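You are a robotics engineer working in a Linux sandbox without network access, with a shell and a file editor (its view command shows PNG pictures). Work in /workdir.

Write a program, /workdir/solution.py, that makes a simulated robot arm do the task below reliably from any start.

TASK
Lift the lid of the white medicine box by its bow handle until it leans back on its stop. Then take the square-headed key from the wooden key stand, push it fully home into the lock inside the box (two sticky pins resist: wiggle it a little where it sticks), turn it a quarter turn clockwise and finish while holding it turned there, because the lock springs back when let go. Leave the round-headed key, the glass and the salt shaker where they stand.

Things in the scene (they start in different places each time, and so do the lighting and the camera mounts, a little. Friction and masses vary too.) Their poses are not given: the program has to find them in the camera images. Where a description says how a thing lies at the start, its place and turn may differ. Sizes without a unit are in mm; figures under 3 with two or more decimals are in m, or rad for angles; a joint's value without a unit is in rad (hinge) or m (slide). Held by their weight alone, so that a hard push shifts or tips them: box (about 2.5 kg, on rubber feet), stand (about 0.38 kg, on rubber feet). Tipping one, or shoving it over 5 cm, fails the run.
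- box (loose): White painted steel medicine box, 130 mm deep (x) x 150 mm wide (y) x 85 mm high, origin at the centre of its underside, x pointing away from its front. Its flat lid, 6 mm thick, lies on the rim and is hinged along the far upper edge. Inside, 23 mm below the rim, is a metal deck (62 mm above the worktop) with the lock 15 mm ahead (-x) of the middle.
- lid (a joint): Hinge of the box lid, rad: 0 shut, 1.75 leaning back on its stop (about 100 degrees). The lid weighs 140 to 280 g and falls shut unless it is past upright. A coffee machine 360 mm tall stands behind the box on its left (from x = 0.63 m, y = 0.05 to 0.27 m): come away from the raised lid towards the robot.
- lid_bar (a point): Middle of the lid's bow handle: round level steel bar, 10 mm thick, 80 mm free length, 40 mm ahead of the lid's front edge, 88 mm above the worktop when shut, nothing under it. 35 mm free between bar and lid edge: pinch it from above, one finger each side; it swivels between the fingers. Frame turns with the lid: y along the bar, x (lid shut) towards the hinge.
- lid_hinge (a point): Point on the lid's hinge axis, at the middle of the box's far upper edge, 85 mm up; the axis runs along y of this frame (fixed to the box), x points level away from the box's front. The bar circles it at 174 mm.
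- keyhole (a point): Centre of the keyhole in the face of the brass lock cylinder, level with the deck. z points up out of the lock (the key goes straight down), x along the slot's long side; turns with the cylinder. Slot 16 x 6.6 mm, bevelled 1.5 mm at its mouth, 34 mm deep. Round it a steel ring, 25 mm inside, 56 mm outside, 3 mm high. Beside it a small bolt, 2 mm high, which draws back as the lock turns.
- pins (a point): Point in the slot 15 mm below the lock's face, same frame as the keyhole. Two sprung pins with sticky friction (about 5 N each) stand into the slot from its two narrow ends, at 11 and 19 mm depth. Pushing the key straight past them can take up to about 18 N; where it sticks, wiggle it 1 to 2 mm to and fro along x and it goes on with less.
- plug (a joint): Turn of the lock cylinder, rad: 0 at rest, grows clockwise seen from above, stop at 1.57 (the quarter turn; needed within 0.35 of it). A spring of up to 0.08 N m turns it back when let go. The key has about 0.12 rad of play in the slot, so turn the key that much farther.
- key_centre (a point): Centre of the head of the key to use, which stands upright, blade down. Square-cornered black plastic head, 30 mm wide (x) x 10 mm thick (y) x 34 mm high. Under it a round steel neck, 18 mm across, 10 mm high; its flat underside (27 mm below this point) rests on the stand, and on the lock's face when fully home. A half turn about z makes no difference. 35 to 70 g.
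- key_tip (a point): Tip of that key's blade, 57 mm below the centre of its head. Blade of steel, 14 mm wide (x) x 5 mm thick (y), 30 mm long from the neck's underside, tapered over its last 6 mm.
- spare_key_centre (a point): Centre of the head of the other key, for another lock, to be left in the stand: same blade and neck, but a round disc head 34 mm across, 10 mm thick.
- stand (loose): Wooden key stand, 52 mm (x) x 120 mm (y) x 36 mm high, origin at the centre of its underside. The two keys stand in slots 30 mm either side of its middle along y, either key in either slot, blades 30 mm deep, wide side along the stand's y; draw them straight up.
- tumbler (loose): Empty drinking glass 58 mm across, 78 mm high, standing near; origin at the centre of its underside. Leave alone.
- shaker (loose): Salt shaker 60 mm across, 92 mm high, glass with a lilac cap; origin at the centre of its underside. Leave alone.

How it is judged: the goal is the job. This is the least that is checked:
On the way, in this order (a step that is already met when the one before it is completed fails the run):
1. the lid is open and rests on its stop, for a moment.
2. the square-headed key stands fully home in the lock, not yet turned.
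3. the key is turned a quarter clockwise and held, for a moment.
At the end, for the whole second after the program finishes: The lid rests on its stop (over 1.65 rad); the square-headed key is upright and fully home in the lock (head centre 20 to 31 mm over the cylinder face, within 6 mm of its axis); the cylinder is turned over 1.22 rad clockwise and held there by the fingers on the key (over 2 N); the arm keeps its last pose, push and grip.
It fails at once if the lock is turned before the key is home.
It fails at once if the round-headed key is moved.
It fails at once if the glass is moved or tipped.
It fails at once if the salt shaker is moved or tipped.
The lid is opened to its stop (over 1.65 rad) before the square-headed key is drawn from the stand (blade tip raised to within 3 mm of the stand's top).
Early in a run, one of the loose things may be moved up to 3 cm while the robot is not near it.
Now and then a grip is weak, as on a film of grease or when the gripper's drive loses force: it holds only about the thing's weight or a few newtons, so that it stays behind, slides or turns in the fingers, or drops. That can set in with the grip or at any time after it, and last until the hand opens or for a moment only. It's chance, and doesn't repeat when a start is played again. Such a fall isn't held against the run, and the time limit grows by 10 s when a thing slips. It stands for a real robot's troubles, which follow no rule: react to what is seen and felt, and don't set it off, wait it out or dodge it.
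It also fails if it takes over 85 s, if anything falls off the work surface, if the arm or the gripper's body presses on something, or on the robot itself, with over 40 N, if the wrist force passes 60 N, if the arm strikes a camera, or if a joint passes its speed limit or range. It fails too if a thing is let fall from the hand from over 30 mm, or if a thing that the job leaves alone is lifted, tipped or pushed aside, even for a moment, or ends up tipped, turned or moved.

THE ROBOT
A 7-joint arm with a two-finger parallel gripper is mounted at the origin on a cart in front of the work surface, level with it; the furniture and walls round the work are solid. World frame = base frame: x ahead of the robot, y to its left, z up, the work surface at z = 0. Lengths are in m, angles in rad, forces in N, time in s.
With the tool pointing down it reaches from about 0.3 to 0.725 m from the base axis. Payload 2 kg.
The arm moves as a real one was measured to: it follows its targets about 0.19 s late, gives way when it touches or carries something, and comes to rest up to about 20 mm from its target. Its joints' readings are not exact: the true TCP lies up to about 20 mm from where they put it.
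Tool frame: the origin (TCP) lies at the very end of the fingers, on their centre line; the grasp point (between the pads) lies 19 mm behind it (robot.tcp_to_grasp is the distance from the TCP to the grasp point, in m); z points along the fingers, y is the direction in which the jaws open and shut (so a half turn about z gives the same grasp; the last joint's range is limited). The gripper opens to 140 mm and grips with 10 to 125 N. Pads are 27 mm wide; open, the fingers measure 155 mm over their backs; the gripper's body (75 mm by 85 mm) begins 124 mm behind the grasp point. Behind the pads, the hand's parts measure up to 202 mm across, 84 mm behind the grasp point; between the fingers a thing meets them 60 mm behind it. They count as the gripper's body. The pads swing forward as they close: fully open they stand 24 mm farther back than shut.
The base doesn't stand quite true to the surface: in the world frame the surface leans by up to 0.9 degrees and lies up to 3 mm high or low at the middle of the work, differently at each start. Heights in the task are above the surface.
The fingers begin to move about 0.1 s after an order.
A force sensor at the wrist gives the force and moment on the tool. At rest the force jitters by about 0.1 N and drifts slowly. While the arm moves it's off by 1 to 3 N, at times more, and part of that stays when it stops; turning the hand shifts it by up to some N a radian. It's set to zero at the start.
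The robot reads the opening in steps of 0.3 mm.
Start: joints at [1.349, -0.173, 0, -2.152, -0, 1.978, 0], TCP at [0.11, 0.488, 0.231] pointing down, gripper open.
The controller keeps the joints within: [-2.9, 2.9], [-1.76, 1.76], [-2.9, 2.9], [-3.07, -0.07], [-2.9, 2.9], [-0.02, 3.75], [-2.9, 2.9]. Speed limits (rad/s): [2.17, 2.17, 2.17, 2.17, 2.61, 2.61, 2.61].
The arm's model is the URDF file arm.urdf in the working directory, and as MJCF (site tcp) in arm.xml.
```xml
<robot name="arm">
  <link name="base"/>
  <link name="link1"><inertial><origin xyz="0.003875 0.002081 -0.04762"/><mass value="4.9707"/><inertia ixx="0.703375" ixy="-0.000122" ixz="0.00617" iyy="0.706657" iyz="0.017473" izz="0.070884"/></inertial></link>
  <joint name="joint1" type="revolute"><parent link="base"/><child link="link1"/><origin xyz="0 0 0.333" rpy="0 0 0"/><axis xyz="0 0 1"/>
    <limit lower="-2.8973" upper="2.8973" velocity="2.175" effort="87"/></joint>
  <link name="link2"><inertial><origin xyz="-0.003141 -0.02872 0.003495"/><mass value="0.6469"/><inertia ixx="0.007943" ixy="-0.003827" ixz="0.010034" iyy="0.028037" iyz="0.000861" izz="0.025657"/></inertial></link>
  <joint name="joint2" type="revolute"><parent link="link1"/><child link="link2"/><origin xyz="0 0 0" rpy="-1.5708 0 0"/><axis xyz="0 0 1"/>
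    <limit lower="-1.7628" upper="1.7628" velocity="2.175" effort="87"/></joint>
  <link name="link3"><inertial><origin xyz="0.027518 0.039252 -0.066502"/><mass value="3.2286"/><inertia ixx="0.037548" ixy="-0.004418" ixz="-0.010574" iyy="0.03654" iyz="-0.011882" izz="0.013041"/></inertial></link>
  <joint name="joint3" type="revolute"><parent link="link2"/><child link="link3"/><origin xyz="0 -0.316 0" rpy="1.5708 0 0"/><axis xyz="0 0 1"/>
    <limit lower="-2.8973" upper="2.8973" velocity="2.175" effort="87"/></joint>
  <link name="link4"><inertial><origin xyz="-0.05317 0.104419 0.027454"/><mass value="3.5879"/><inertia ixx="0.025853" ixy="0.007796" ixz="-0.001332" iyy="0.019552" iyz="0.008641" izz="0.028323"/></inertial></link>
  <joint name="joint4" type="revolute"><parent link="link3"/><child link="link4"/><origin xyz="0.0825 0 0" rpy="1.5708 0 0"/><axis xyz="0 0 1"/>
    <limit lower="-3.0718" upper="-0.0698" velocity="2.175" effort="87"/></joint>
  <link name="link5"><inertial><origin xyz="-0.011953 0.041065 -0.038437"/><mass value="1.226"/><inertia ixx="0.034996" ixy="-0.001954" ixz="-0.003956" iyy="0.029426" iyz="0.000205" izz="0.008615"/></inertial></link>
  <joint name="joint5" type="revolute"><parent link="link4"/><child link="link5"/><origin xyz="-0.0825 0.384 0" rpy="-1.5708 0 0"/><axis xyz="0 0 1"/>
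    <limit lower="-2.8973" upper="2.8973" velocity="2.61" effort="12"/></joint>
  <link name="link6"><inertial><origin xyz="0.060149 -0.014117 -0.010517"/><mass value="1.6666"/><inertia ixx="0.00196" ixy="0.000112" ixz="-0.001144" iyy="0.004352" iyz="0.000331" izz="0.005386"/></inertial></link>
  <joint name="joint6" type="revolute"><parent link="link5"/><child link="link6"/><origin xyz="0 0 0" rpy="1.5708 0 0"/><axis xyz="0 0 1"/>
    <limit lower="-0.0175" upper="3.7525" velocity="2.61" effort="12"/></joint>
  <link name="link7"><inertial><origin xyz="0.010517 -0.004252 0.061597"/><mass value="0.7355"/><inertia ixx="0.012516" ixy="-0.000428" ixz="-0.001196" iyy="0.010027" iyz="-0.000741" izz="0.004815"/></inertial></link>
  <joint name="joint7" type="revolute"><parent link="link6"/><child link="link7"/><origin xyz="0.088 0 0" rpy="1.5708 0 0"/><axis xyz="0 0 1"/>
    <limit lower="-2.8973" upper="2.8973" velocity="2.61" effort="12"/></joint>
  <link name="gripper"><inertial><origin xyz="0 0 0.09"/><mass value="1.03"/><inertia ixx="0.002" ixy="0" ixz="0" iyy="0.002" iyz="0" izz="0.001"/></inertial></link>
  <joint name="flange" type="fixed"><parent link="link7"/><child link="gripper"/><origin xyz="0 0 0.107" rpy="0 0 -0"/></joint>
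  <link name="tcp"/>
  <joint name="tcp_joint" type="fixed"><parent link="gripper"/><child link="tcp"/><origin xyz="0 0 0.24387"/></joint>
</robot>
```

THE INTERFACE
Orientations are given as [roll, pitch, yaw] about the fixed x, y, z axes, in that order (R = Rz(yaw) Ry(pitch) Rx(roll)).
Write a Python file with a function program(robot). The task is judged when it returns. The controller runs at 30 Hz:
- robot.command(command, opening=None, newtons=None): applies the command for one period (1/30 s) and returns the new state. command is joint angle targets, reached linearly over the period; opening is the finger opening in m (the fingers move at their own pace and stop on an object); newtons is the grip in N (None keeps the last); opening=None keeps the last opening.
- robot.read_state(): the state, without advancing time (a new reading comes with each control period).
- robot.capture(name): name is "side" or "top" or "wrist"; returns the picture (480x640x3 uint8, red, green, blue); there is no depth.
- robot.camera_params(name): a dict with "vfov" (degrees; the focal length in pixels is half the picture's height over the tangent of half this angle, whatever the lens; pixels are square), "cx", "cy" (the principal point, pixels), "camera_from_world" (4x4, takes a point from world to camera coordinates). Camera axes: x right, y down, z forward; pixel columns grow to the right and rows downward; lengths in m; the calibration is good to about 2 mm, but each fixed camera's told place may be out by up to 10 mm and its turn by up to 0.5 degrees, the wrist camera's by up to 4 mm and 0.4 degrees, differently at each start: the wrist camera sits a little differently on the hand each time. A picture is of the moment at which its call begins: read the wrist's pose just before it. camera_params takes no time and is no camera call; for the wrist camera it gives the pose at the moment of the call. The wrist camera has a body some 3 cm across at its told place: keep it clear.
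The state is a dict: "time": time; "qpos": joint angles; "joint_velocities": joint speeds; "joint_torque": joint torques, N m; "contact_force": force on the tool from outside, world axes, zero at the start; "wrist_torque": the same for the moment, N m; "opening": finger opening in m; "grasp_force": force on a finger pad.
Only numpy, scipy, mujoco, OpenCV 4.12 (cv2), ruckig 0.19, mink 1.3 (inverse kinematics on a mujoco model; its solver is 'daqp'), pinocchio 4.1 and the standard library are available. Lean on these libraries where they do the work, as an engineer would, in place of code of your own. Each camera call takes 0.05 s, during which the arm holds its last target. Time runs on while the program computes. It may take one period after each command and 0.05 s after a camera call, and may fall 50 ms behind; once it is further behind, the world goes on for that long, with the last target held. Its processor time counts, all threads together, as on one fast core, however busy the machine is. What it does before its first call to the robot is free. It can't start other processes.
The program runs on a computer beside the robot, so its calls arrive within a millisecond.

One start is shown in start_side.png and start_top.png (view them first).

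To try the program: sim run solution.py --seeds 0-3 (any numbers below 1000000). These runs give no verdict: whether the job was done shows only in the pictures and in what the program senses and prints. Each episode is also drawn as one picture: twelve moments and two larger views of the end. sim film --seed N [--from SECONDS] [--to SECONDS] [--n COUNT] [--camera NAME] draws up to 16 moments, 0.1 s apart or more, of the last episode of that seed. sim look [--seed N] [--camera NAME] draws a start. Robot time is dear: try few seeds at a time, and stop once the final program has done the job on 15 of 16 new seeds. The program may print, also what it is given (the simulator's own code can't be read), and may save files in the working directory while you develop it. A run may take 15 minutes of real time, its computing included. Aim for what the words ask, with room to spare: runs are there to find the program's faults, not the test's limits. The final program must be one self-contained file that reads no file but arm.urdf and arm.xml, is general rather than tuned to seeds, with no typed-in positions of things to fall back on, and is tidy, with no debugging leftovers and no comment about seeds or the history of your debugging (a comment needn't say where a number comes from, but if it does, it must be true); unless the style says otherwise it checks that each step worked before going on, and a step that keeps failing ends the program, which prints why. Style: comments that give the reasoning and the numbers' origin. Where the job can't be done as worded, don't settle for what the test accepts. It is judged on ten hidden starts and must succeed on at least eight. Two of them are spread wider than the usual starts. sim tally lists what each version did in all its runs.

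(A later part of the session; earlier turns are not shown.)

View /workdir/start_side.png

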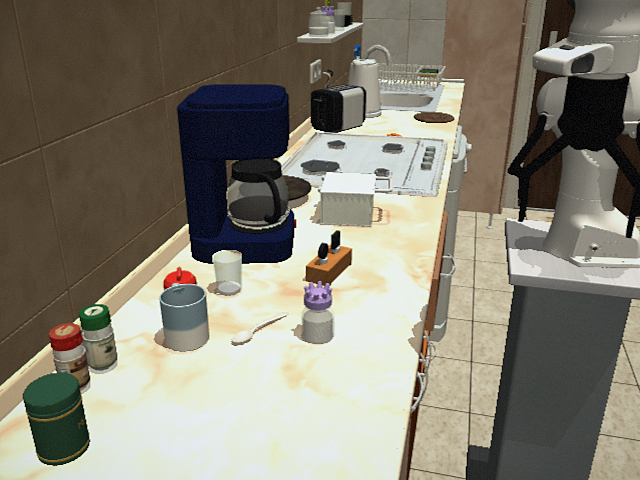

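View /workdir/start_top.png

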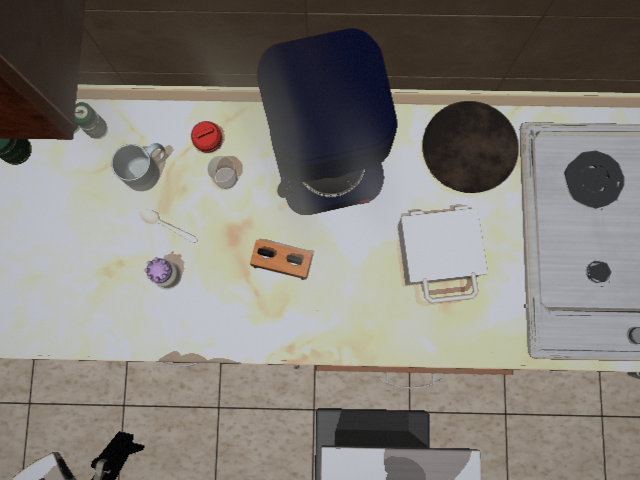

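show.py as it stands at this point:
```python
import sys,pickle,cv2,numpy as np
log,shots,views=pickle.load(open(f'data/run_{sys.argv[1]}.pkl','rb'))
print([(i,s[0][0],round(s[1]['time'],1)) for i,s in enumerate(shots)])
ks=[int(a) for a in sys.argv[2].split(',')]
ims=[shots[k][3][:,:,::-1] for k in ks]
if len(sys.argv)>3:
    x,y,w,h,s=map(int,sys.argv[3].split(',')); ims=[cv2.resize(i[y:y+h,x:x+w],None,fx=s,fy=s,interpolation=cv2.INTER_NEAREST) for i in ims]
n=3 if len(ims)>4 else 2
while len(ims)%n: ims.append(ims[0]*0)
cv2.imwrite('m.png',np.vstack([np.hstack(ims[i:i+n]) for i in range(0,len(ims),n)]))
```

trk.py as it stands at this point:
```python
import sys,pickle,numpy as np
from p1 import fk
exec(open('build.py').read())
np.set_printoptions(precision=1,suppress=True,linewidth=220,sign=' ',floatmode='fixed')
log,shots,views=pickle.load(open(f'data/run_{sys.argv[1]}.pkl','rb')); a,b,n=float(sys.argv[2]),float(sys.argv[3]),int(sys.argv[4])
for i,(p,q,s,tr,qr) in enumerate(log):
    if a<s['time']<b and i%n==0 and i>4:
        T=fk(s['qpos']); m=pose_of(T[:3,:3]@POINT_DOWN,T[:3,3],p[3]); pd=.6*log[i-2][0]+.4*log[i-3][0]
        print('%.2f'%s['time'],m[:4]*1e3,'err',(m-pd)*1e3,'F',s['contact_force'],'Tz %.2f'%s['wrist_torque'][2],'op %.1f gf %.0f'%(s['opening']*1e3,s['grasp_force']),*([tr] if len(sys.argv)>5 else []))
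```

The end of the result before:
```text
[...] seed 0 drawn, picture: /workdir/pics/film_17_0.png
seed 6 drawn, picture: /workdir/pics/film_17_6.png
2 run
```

View /workdir/pics/film_17_6.png

```bash
cd /workdir; python show.py 57813 2,3,8,11,12,20,21,22,23; python trk.py 57813 33.3 38 4; python trk.py 74918 20.5 25.5 4
```

View /workdir/m.png

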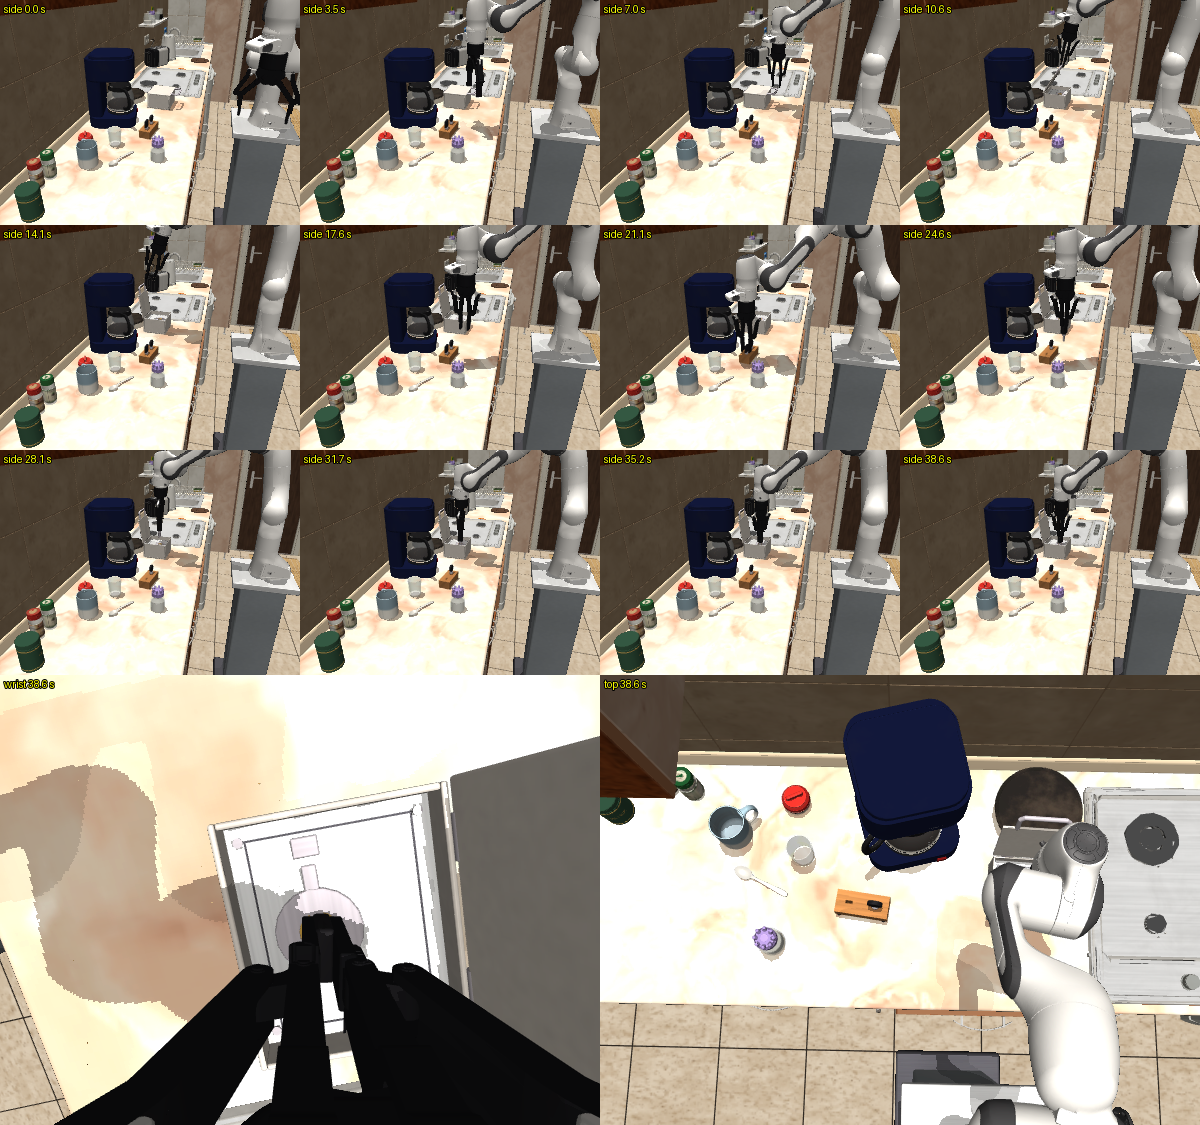

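```text
[(0, 't', 0.0), (1, 'w', 2.4), (2, 'w', 2.5), (3, 'w', 5.8), (4, 'w', 7.2), (5, 'w', 12.3), (6, 's', 12.4), (7, 'w', 12.8), (8, 'w', 14.9), (9, 's', 14.9), (10, 't', 15.0), (11, 'w', 19.0), (12, 's', 19.0), (13, 'w', 19.9), (14, 'w', 21.0), (15, 'w', 21.4), (16, 'w', 22.5), (17, 's', 26.4), (18, 'w', 27.7), (19, 'w', 28.6), (20, 'w', 29.3), (21, 's', 29.3), (22, 'w', 34.0), (23, 'w', 37.3)]
33.42 [ 572.5 -113.6   82.3  -69.4] err [-2.3  0.3  4.9  0.3  1.6  7.9] F [-1.8 -2.2 20.2] Tz 0.08 op 8.1 gf 53
33.56 [ 572.3 -113.6   82.2  -69.4] err [-0.1  0.1  4.9  0.3  0.9  4.8] F [-0.4 -1.8 22.4] Tz 0.07 op 8.1 gf 53
33.69 [ 572.7 -113.6   83.0  -69.3] err [-0.4  0.1  3.4  0.3  0.8  4.4] F [ 1.2 -2.7  3.2] Tz 0.07 op 8.1 gf 51
33.83 [ 572.6 -113.5   82.5  -69.3] err [-0.8  0.3  1.3  0.4  1.1  5.4] F [-0.4 -1.7 15.6] Tz 0.09 op 8.1 gf 52
33.96 [ 572.7 -113.5   82.6  -69.2] err [-0.7  0.3  1.4  0.5  1.0  5.1] F [-0.4 -1.7 13.3] Tz 0.09 op 8.1 gf 52
34.14 [ 572.8 -113.6   82.8  -69.2] err [-0.5  0.2  1.6  0.5  0.9  4.6] F [-0.4 -1.5  8.9] Tz 0.09 op 8.1 gf 51
34.27 [ 572.8 -113.6   82.8  -74.4] err [-0.5  0.2  1.6  2.7  0.9  4.6] F [-0.2 -1.7  8.6] Tz 0.11 op 8.1 gf 51
34.41 [ 572.8 -113.6   82.8 -111.9] err [-0.6  0.2  1.6  4.2  0.9  4.6] F [-0.2 -1.8  8.8] Tz 0.12 op 8.1 gf 51
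34.54 [ 572.8 -113.6   82.8 -194.0] err [-0.6  0.2  1.6  3.1  0.9  4.6] F [-0.7 -1.0  8.8] Tz 0.12 op 8.1 gf 51
34.67 [ 572.8 -113.5   82.8 -300.6] err [-0.5  0.3  1.6  0.4  0.9  4.6] F [-1.0 -1.0  8.7] Tz 0.11 op 8.1 gf 51
34.81 [ 572.8 -113.6   82.8 -408.5] err [-0.5  0.3  1.6 -0.9  0.9  4.6] F [-1.8 -2.3  9.3] Tz 0.12 op 8.1 gf 51
34.94 [ 572.8 -113.6   82.8 -515.5] err [-0.5  0.3  1.6 -1.1  0.9  4.6] F [-2.1 -1.0  9.0] Tz 0.14 op 8.1 gf 51
35.08 [ 572.8 -113.6   82.8 -622.1] err [-0.5  0.3  1.6 -1.1  0.9  4.6] F [-2.1 -2.3 10.0] Tz 0.15 op 8.1 gf 51
35.21 [ 572.8 -113.6   82.9 -728.6] err [-0.5  0.3  1.6 -0.9  0.9  4.5] F [-2.3 -2.5  9.2] Tz 0.16 op 8.1 gf 51
35.34 [ 572.8 -113.6   82.8 -835.1] err [-0.5  0.3  1.6 -0.8  0.9  4.6] F [-3.2 -3.8  9.5] Tz 0.17 op 8.1 gf 51
35.48 [ 572.8 -113.7   82.9 -941.6] err [-0.5  0.2  1.6 -0.6  0.9  4.5] F [-3.5 -3.8  9.9] Tz 0.19 op 8.1 gf 51
35.61 [  572.8  -113.7    82.8 -1048.1] err [-0.5  0.2  1.6 -0.5  0.9  4.6] F [-4.0 -3.7  9.5] Tz 0.21 op 8.1 gf 51
35.74 [  572.8  -113.8    82.8 -1154.7] err [-0.5  0.1  1.6 -0.3  0.8  4.6] F [-5.5 -4.1 10.1] Tz 0.21 op 8.1 gf 51
35.88 [  572.7  -113.9    82.9 -1261.2] err [-0.5 -0.0  1.6 -0.2  0.8  4.6] F [-6.8 -3.4 10.6] Tz 0.20 op 8.1 gf 51
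36.01 [  572.7  -113.9    82.9 -1367.8] err [-0.6 -0.0  1.7 -0.1  0.8  4.6] F [-6.0 -3.7 10.1] Tz 0.22 op 8.1 gf 51
36.14 [  572.6  -114.0    82.9 -1474.3] err [-0.7 -0.1  1.7  0.1  0.8  4.6] F [-6.8 -3.4 10.7] Tz 0.23 op 8.1 gf 51
36.27 [  572.5  -114.0    82.9 -1580.8] err [-0.8 -0.1  1.6  0.2  0.8  4.7] F [-6.6 -4.0 11.1] Tz 0.24 op 8.1 gf 51
36.41 [  572.4  -114.0    82.9 -1685.8] err [-0.8 -0.1  1.7 -0.2  0.8  4.9] F [-7.1 -4.1 10.0] Tz 0.22 op 8.1 gf 51
36.54 [  572.2  -114.0    82.9 -1770.4] err [-1.0 -0.1  1.7 -1.5  0.9  5.1] F [-7.2 -3.5 11.1] Tz 0.22 op 8.1 gf 51
36.67 [  572.1  -114.0    82.8 -1810.7] err [-1.0 -0.1  1.6  0.1  0.9  5.4] F [-7.2 -3.5 11.2] Tz 0.30 op 8.1 gf 52
36.81 [  572.2  -114.0    82.9 -1815.6] err [-1.0 -0.1  1.6  4.0  0.9  5.4] F [-6.8 -3.3 11.2] Tz 0.32 op 8.1 gf 52
36.94 [  572.2  -114.0    82.9 -1815.6] err [-1.0 -0.1  1.6  4.1  0.9  5.4] F [-7.2 -2.9 11.2] Tz 0.32 op 8.1 gf 52
37.08 [  572.2  -114.0    82.9 -1815.6] err [-1.0 -0.1  1.7  4.1  0.9  5.3] F [-7.0 -3.2 11.1] Tz 0.32 op 8.1 gf 52
37.21 [  572.2  -114.0    82.9 -1815.6] err [-1.0 -0.1  1.7  4.1  0.9  5.3] F [-6.9 -2.9 11.1] Tz 0.32 op 8.1 gf 52
20.52 [  558.2   329.2    81.5  1737.1] err [-0.5 -0.0  0.7  1.1 -0.6 -0.3] F [-1.9 -0.2  0.4] Tz -0.00 op 28.0 gf 0
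20.65 [  558.7   330.0    72.8  1736.4] err [-0.1  0.7 -0.1  0.4  0.2  0.6] F [-0.8 -0.1 -0.2] Tz 0.00 op 28.0 gf 0
20.78 [  559.3   329.7    64.7  1737.1] err [ 0.4  0.2 -0.4  0.9 -0.0 -0.5] F [-2.1 -0.4  0.0] Tz 0.00 op 28.0 gf 0
20.92 [  558.6   329.3    60.3  1735.8] err [-0.3 -0.2 -0.5 -0.3 -0.3  0.7] F [-1.8  0.1 -0.9] Tz -0.00 op 28.0 gf 0
21.05 [  559.0   329.6    60.5  1736.2] err [ 0.1  0.0 -0.0  0.0  0.4 -0.4] F [-1.5  0.2  0.2] Tz 0.00 op 28.0 gf 0
21.23 [  559.0   329.6    60.5  1736.3] err [ 0.0  0.1 -0.0  0.1  0.3 -0.3] F [-1.1  0.2  0.1] Tz 0.00 op 28.0 gf 0
21.37 [  559.1   329.6    60.7  1736.2] err [ 0.1  0.1  0.2  0.1  0.5 -0.7] F [-2.3  0.3  0.9] Tz -0.01 op 8.1 gf 50
21.55 [  559.1   329.6    60.7  1736.2] err [ 0.2  0.1  0.2  0.1  0.5 -0.7] F [-2.7  0.4  0.6] Tz 0.00 op 8.1 gf 50
21.68 [  559.0   329.6    60.7  1736.2] err [ 0.1  0.1 -0.2  0.0  0.4 -0.4] F [-1.4  0.7 -0.7] Tz 0.00 op 8.1 gf 50
21.82 [  558.9   329.5    63.1  1736.2] err [ 0.1  0.1 -2.0  0.0 -0.0  0.4] F [-0.3  0.5 -0.9] Tz -0.00 op 8.1 gf 50
21.95 [  558.6   329.3    70.2  1736.2] err [ 0.0 -0.0 -1.6  0.1 -0.8  1.6] F [-1.1  0.7 -0.3] Tz -0.01 op 8.1 gf 50
22.08 [  558.4   329.2    78.2  1736.2] err [ 0.0 -0.0 -0.2  0.0  0.0  0.2] F [-0.8 -0.3  0.2] Tz -0.00 op 8.1 gf 50
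22.22 [  557.8   328.8    85.4  1736.3] err [-0.4 -0.2  0.3  0.1  0.2 -0.1] F [-1.2 -0.0 -0.4] Tz -0.00 op 8.1 gf 50
22.35 [  557.6   328.7    92.1  1736.2] err [-0.4 -0.2  0.3  0.1 -0.1  0.6] F [-1.5  1.0 -0.6] Tz -0.00 op 8.1 gf 50
22.48 [  558.2   329.1    98.1  1736.2] err [ 0.4  0.3  0.0  0.1  0.6 -0.6] F [-1.5 -0.1  0.2] Tz -0.01 op 8.1 gf 50
22.67 [  557.4   328.6   100.4  1736.2] err [-0.2 -0.1 -0.0  0.1 -0.4  1.0] F [-1.7 -0.4 -0.7] Tz 0.01 op 8.1 gf 50
22.80 [  557.5   328.7   100.6  1736.2] err [-0.2 -0.1 -0.3  0.1 -0.3  0.9] F [-1.2  0.3 -1.1] Tz 0.00 op 8.1 gf 50
22.93 [  557.7   328.7   104.8  1736.2] err [ 0.2  0.1 -1.1  0.0  0.8 -1.1] F [-1.8  1.4 -1.6] Tz 0.01 op 8.1 gf 50
23.07 [  556.7   328.1   119.7  1736.2] err [-0.4 -0.2 -0.2  0.1  0.2 -0.1] F [-2.5  0.2  0.4] Tz -0.00 op 8.1 gf 50
23.20 [  556.5   328.0   140.2  1736.5] err [ 0.0 -0.1  2.1  0.4  0.7 -1.6] F [-2.7  0.7  0.4] Tz -0.01 op 8.1 gf 50
23.33 [  556.4   327.9   155.5  1736.5] err [ 0.4  0.1  2.2  0.3  1.1 -2.4] F [-1.2  0.5  1.0] Tz -0.01 op 8.1 gf 50
23.47 [  556.0   327.6   159.9  1736.3] err [ 0.2  0.0  0.1  0.1  0.2 -0.8] F [-1.1 -0.0 -0.0] Tz 0.00 op 8.1 gf 50
23.60 [  555.2   327.2   159.6  1736.2] err [-0.5 -0.5 -0.8  0.1 -1.1  1.5] F [-1.0  0.3 -0.5] Tz -0.01 op 8.1 gf 50
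23.73 [  554.7   327.2   159.9  1734.2] err [ 0.8 -0.4 -0.6 -2.0 -1.1  1.5] F [-0.5  0.0 -0.2] Tz -0.01 op 8.1 gf 50
23.87 [  546.4   327.3   159.9  1735.0] err [ 2.1 -0.3 -0.6 -1.1 -1.8  2.9] F [ 0.1  0.2 -0.3] Tz -0.01 op 8.1 gf 50
24.00 [  526.8   328.2   160.0  1735.1] err [ 1.1  0.6 -0.5 -1.1 -1.1  1.5] F [-1.3 -0.2 -0.3] Tz -0.00 op 8.1 gf 50
24.13 [  503.4   328.5   160.5  1736.6] err [-1.2  0.9  0.0  0.4 -0.3 -0.5] F [-1.8  0.8 -0.2] Tz 0.00 op 8.1 gf 50
24.27 [  485.7   327.2   161.2  1737.3] err [-2.3 -0.4  0.7  1.2  0.4 -0.5] F [-1.8  0.1  0.1] Tz 0.01 op 8.1 gf 50
24.40 [  479.7   326.1   161.5  1735.9] err [-1.2 -1.5  1.1 -0.3  0.8 -0.8] F [-1.9 -0.2 -0.3] Tz 0.01 op 8.1 gf 50
24.53 [  479.6   326.2   161.4  1734.4] err [-0.4 -1.4  0.9 -1.8  0.8 -0.9] F [-1.2 -0.2  0.1] Tz 0.00 op 8.1 gf 50
24.67 [  479.6   326.1   161.0  1731.9] err [-0.5 -0.7  0.5 -0.6  0.5 -0.3] F [-1.8  1.1  0.1] Tz 0.00 op 8.1 gf 50
24.80 [  481.1   322.3   160.8  1703.7] err [ 0.9  1.9  0.2  0.2  0.1  0.1] F [-1.9  1.8 -0.0] Tz 0.01 op 8.1 gf 50
24.93 [  482.7   306.8   159.9  1632.7] err [ 1.8  2.3 -0.9  1.1 -1.3  2.1] F [-1.2  2.4 -0.9] Tz 0.01 op 8.1 gf 50
25.07 [  484.4   279.2   160.1  1515.2] err [ 2.4  0.5 -1.2  0.1 -0.7  1.2] F [ 0.8  1.4 -1.1] Tz 0.01 op 8.1 gf 50
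25.20 [  484.4   243.0   161.5  1355.4] err [ 1.1 -1.3 -0.3 -3.8 -0.8  0.9] F [ 0.7 -0.7  1.1] Tz 0.00 op 8.1 gf 50
25.33 [  484.8   204.6   163.3  1183.1] err [-0.1 -1.5  0.8 -3.8  0.2 -1.8] F [-1.4 -1.2 -0.4] Tz -0.00 op 8.1 gf 50
25.47 [  485.6   167.3   164.2  1012.7] err [-0.8 -0.5  1.0 -0.8 -0.1 -2.1] F [ 1.7  0.8 -0.6] Tz 0.00 op 8.1 gf 50
```

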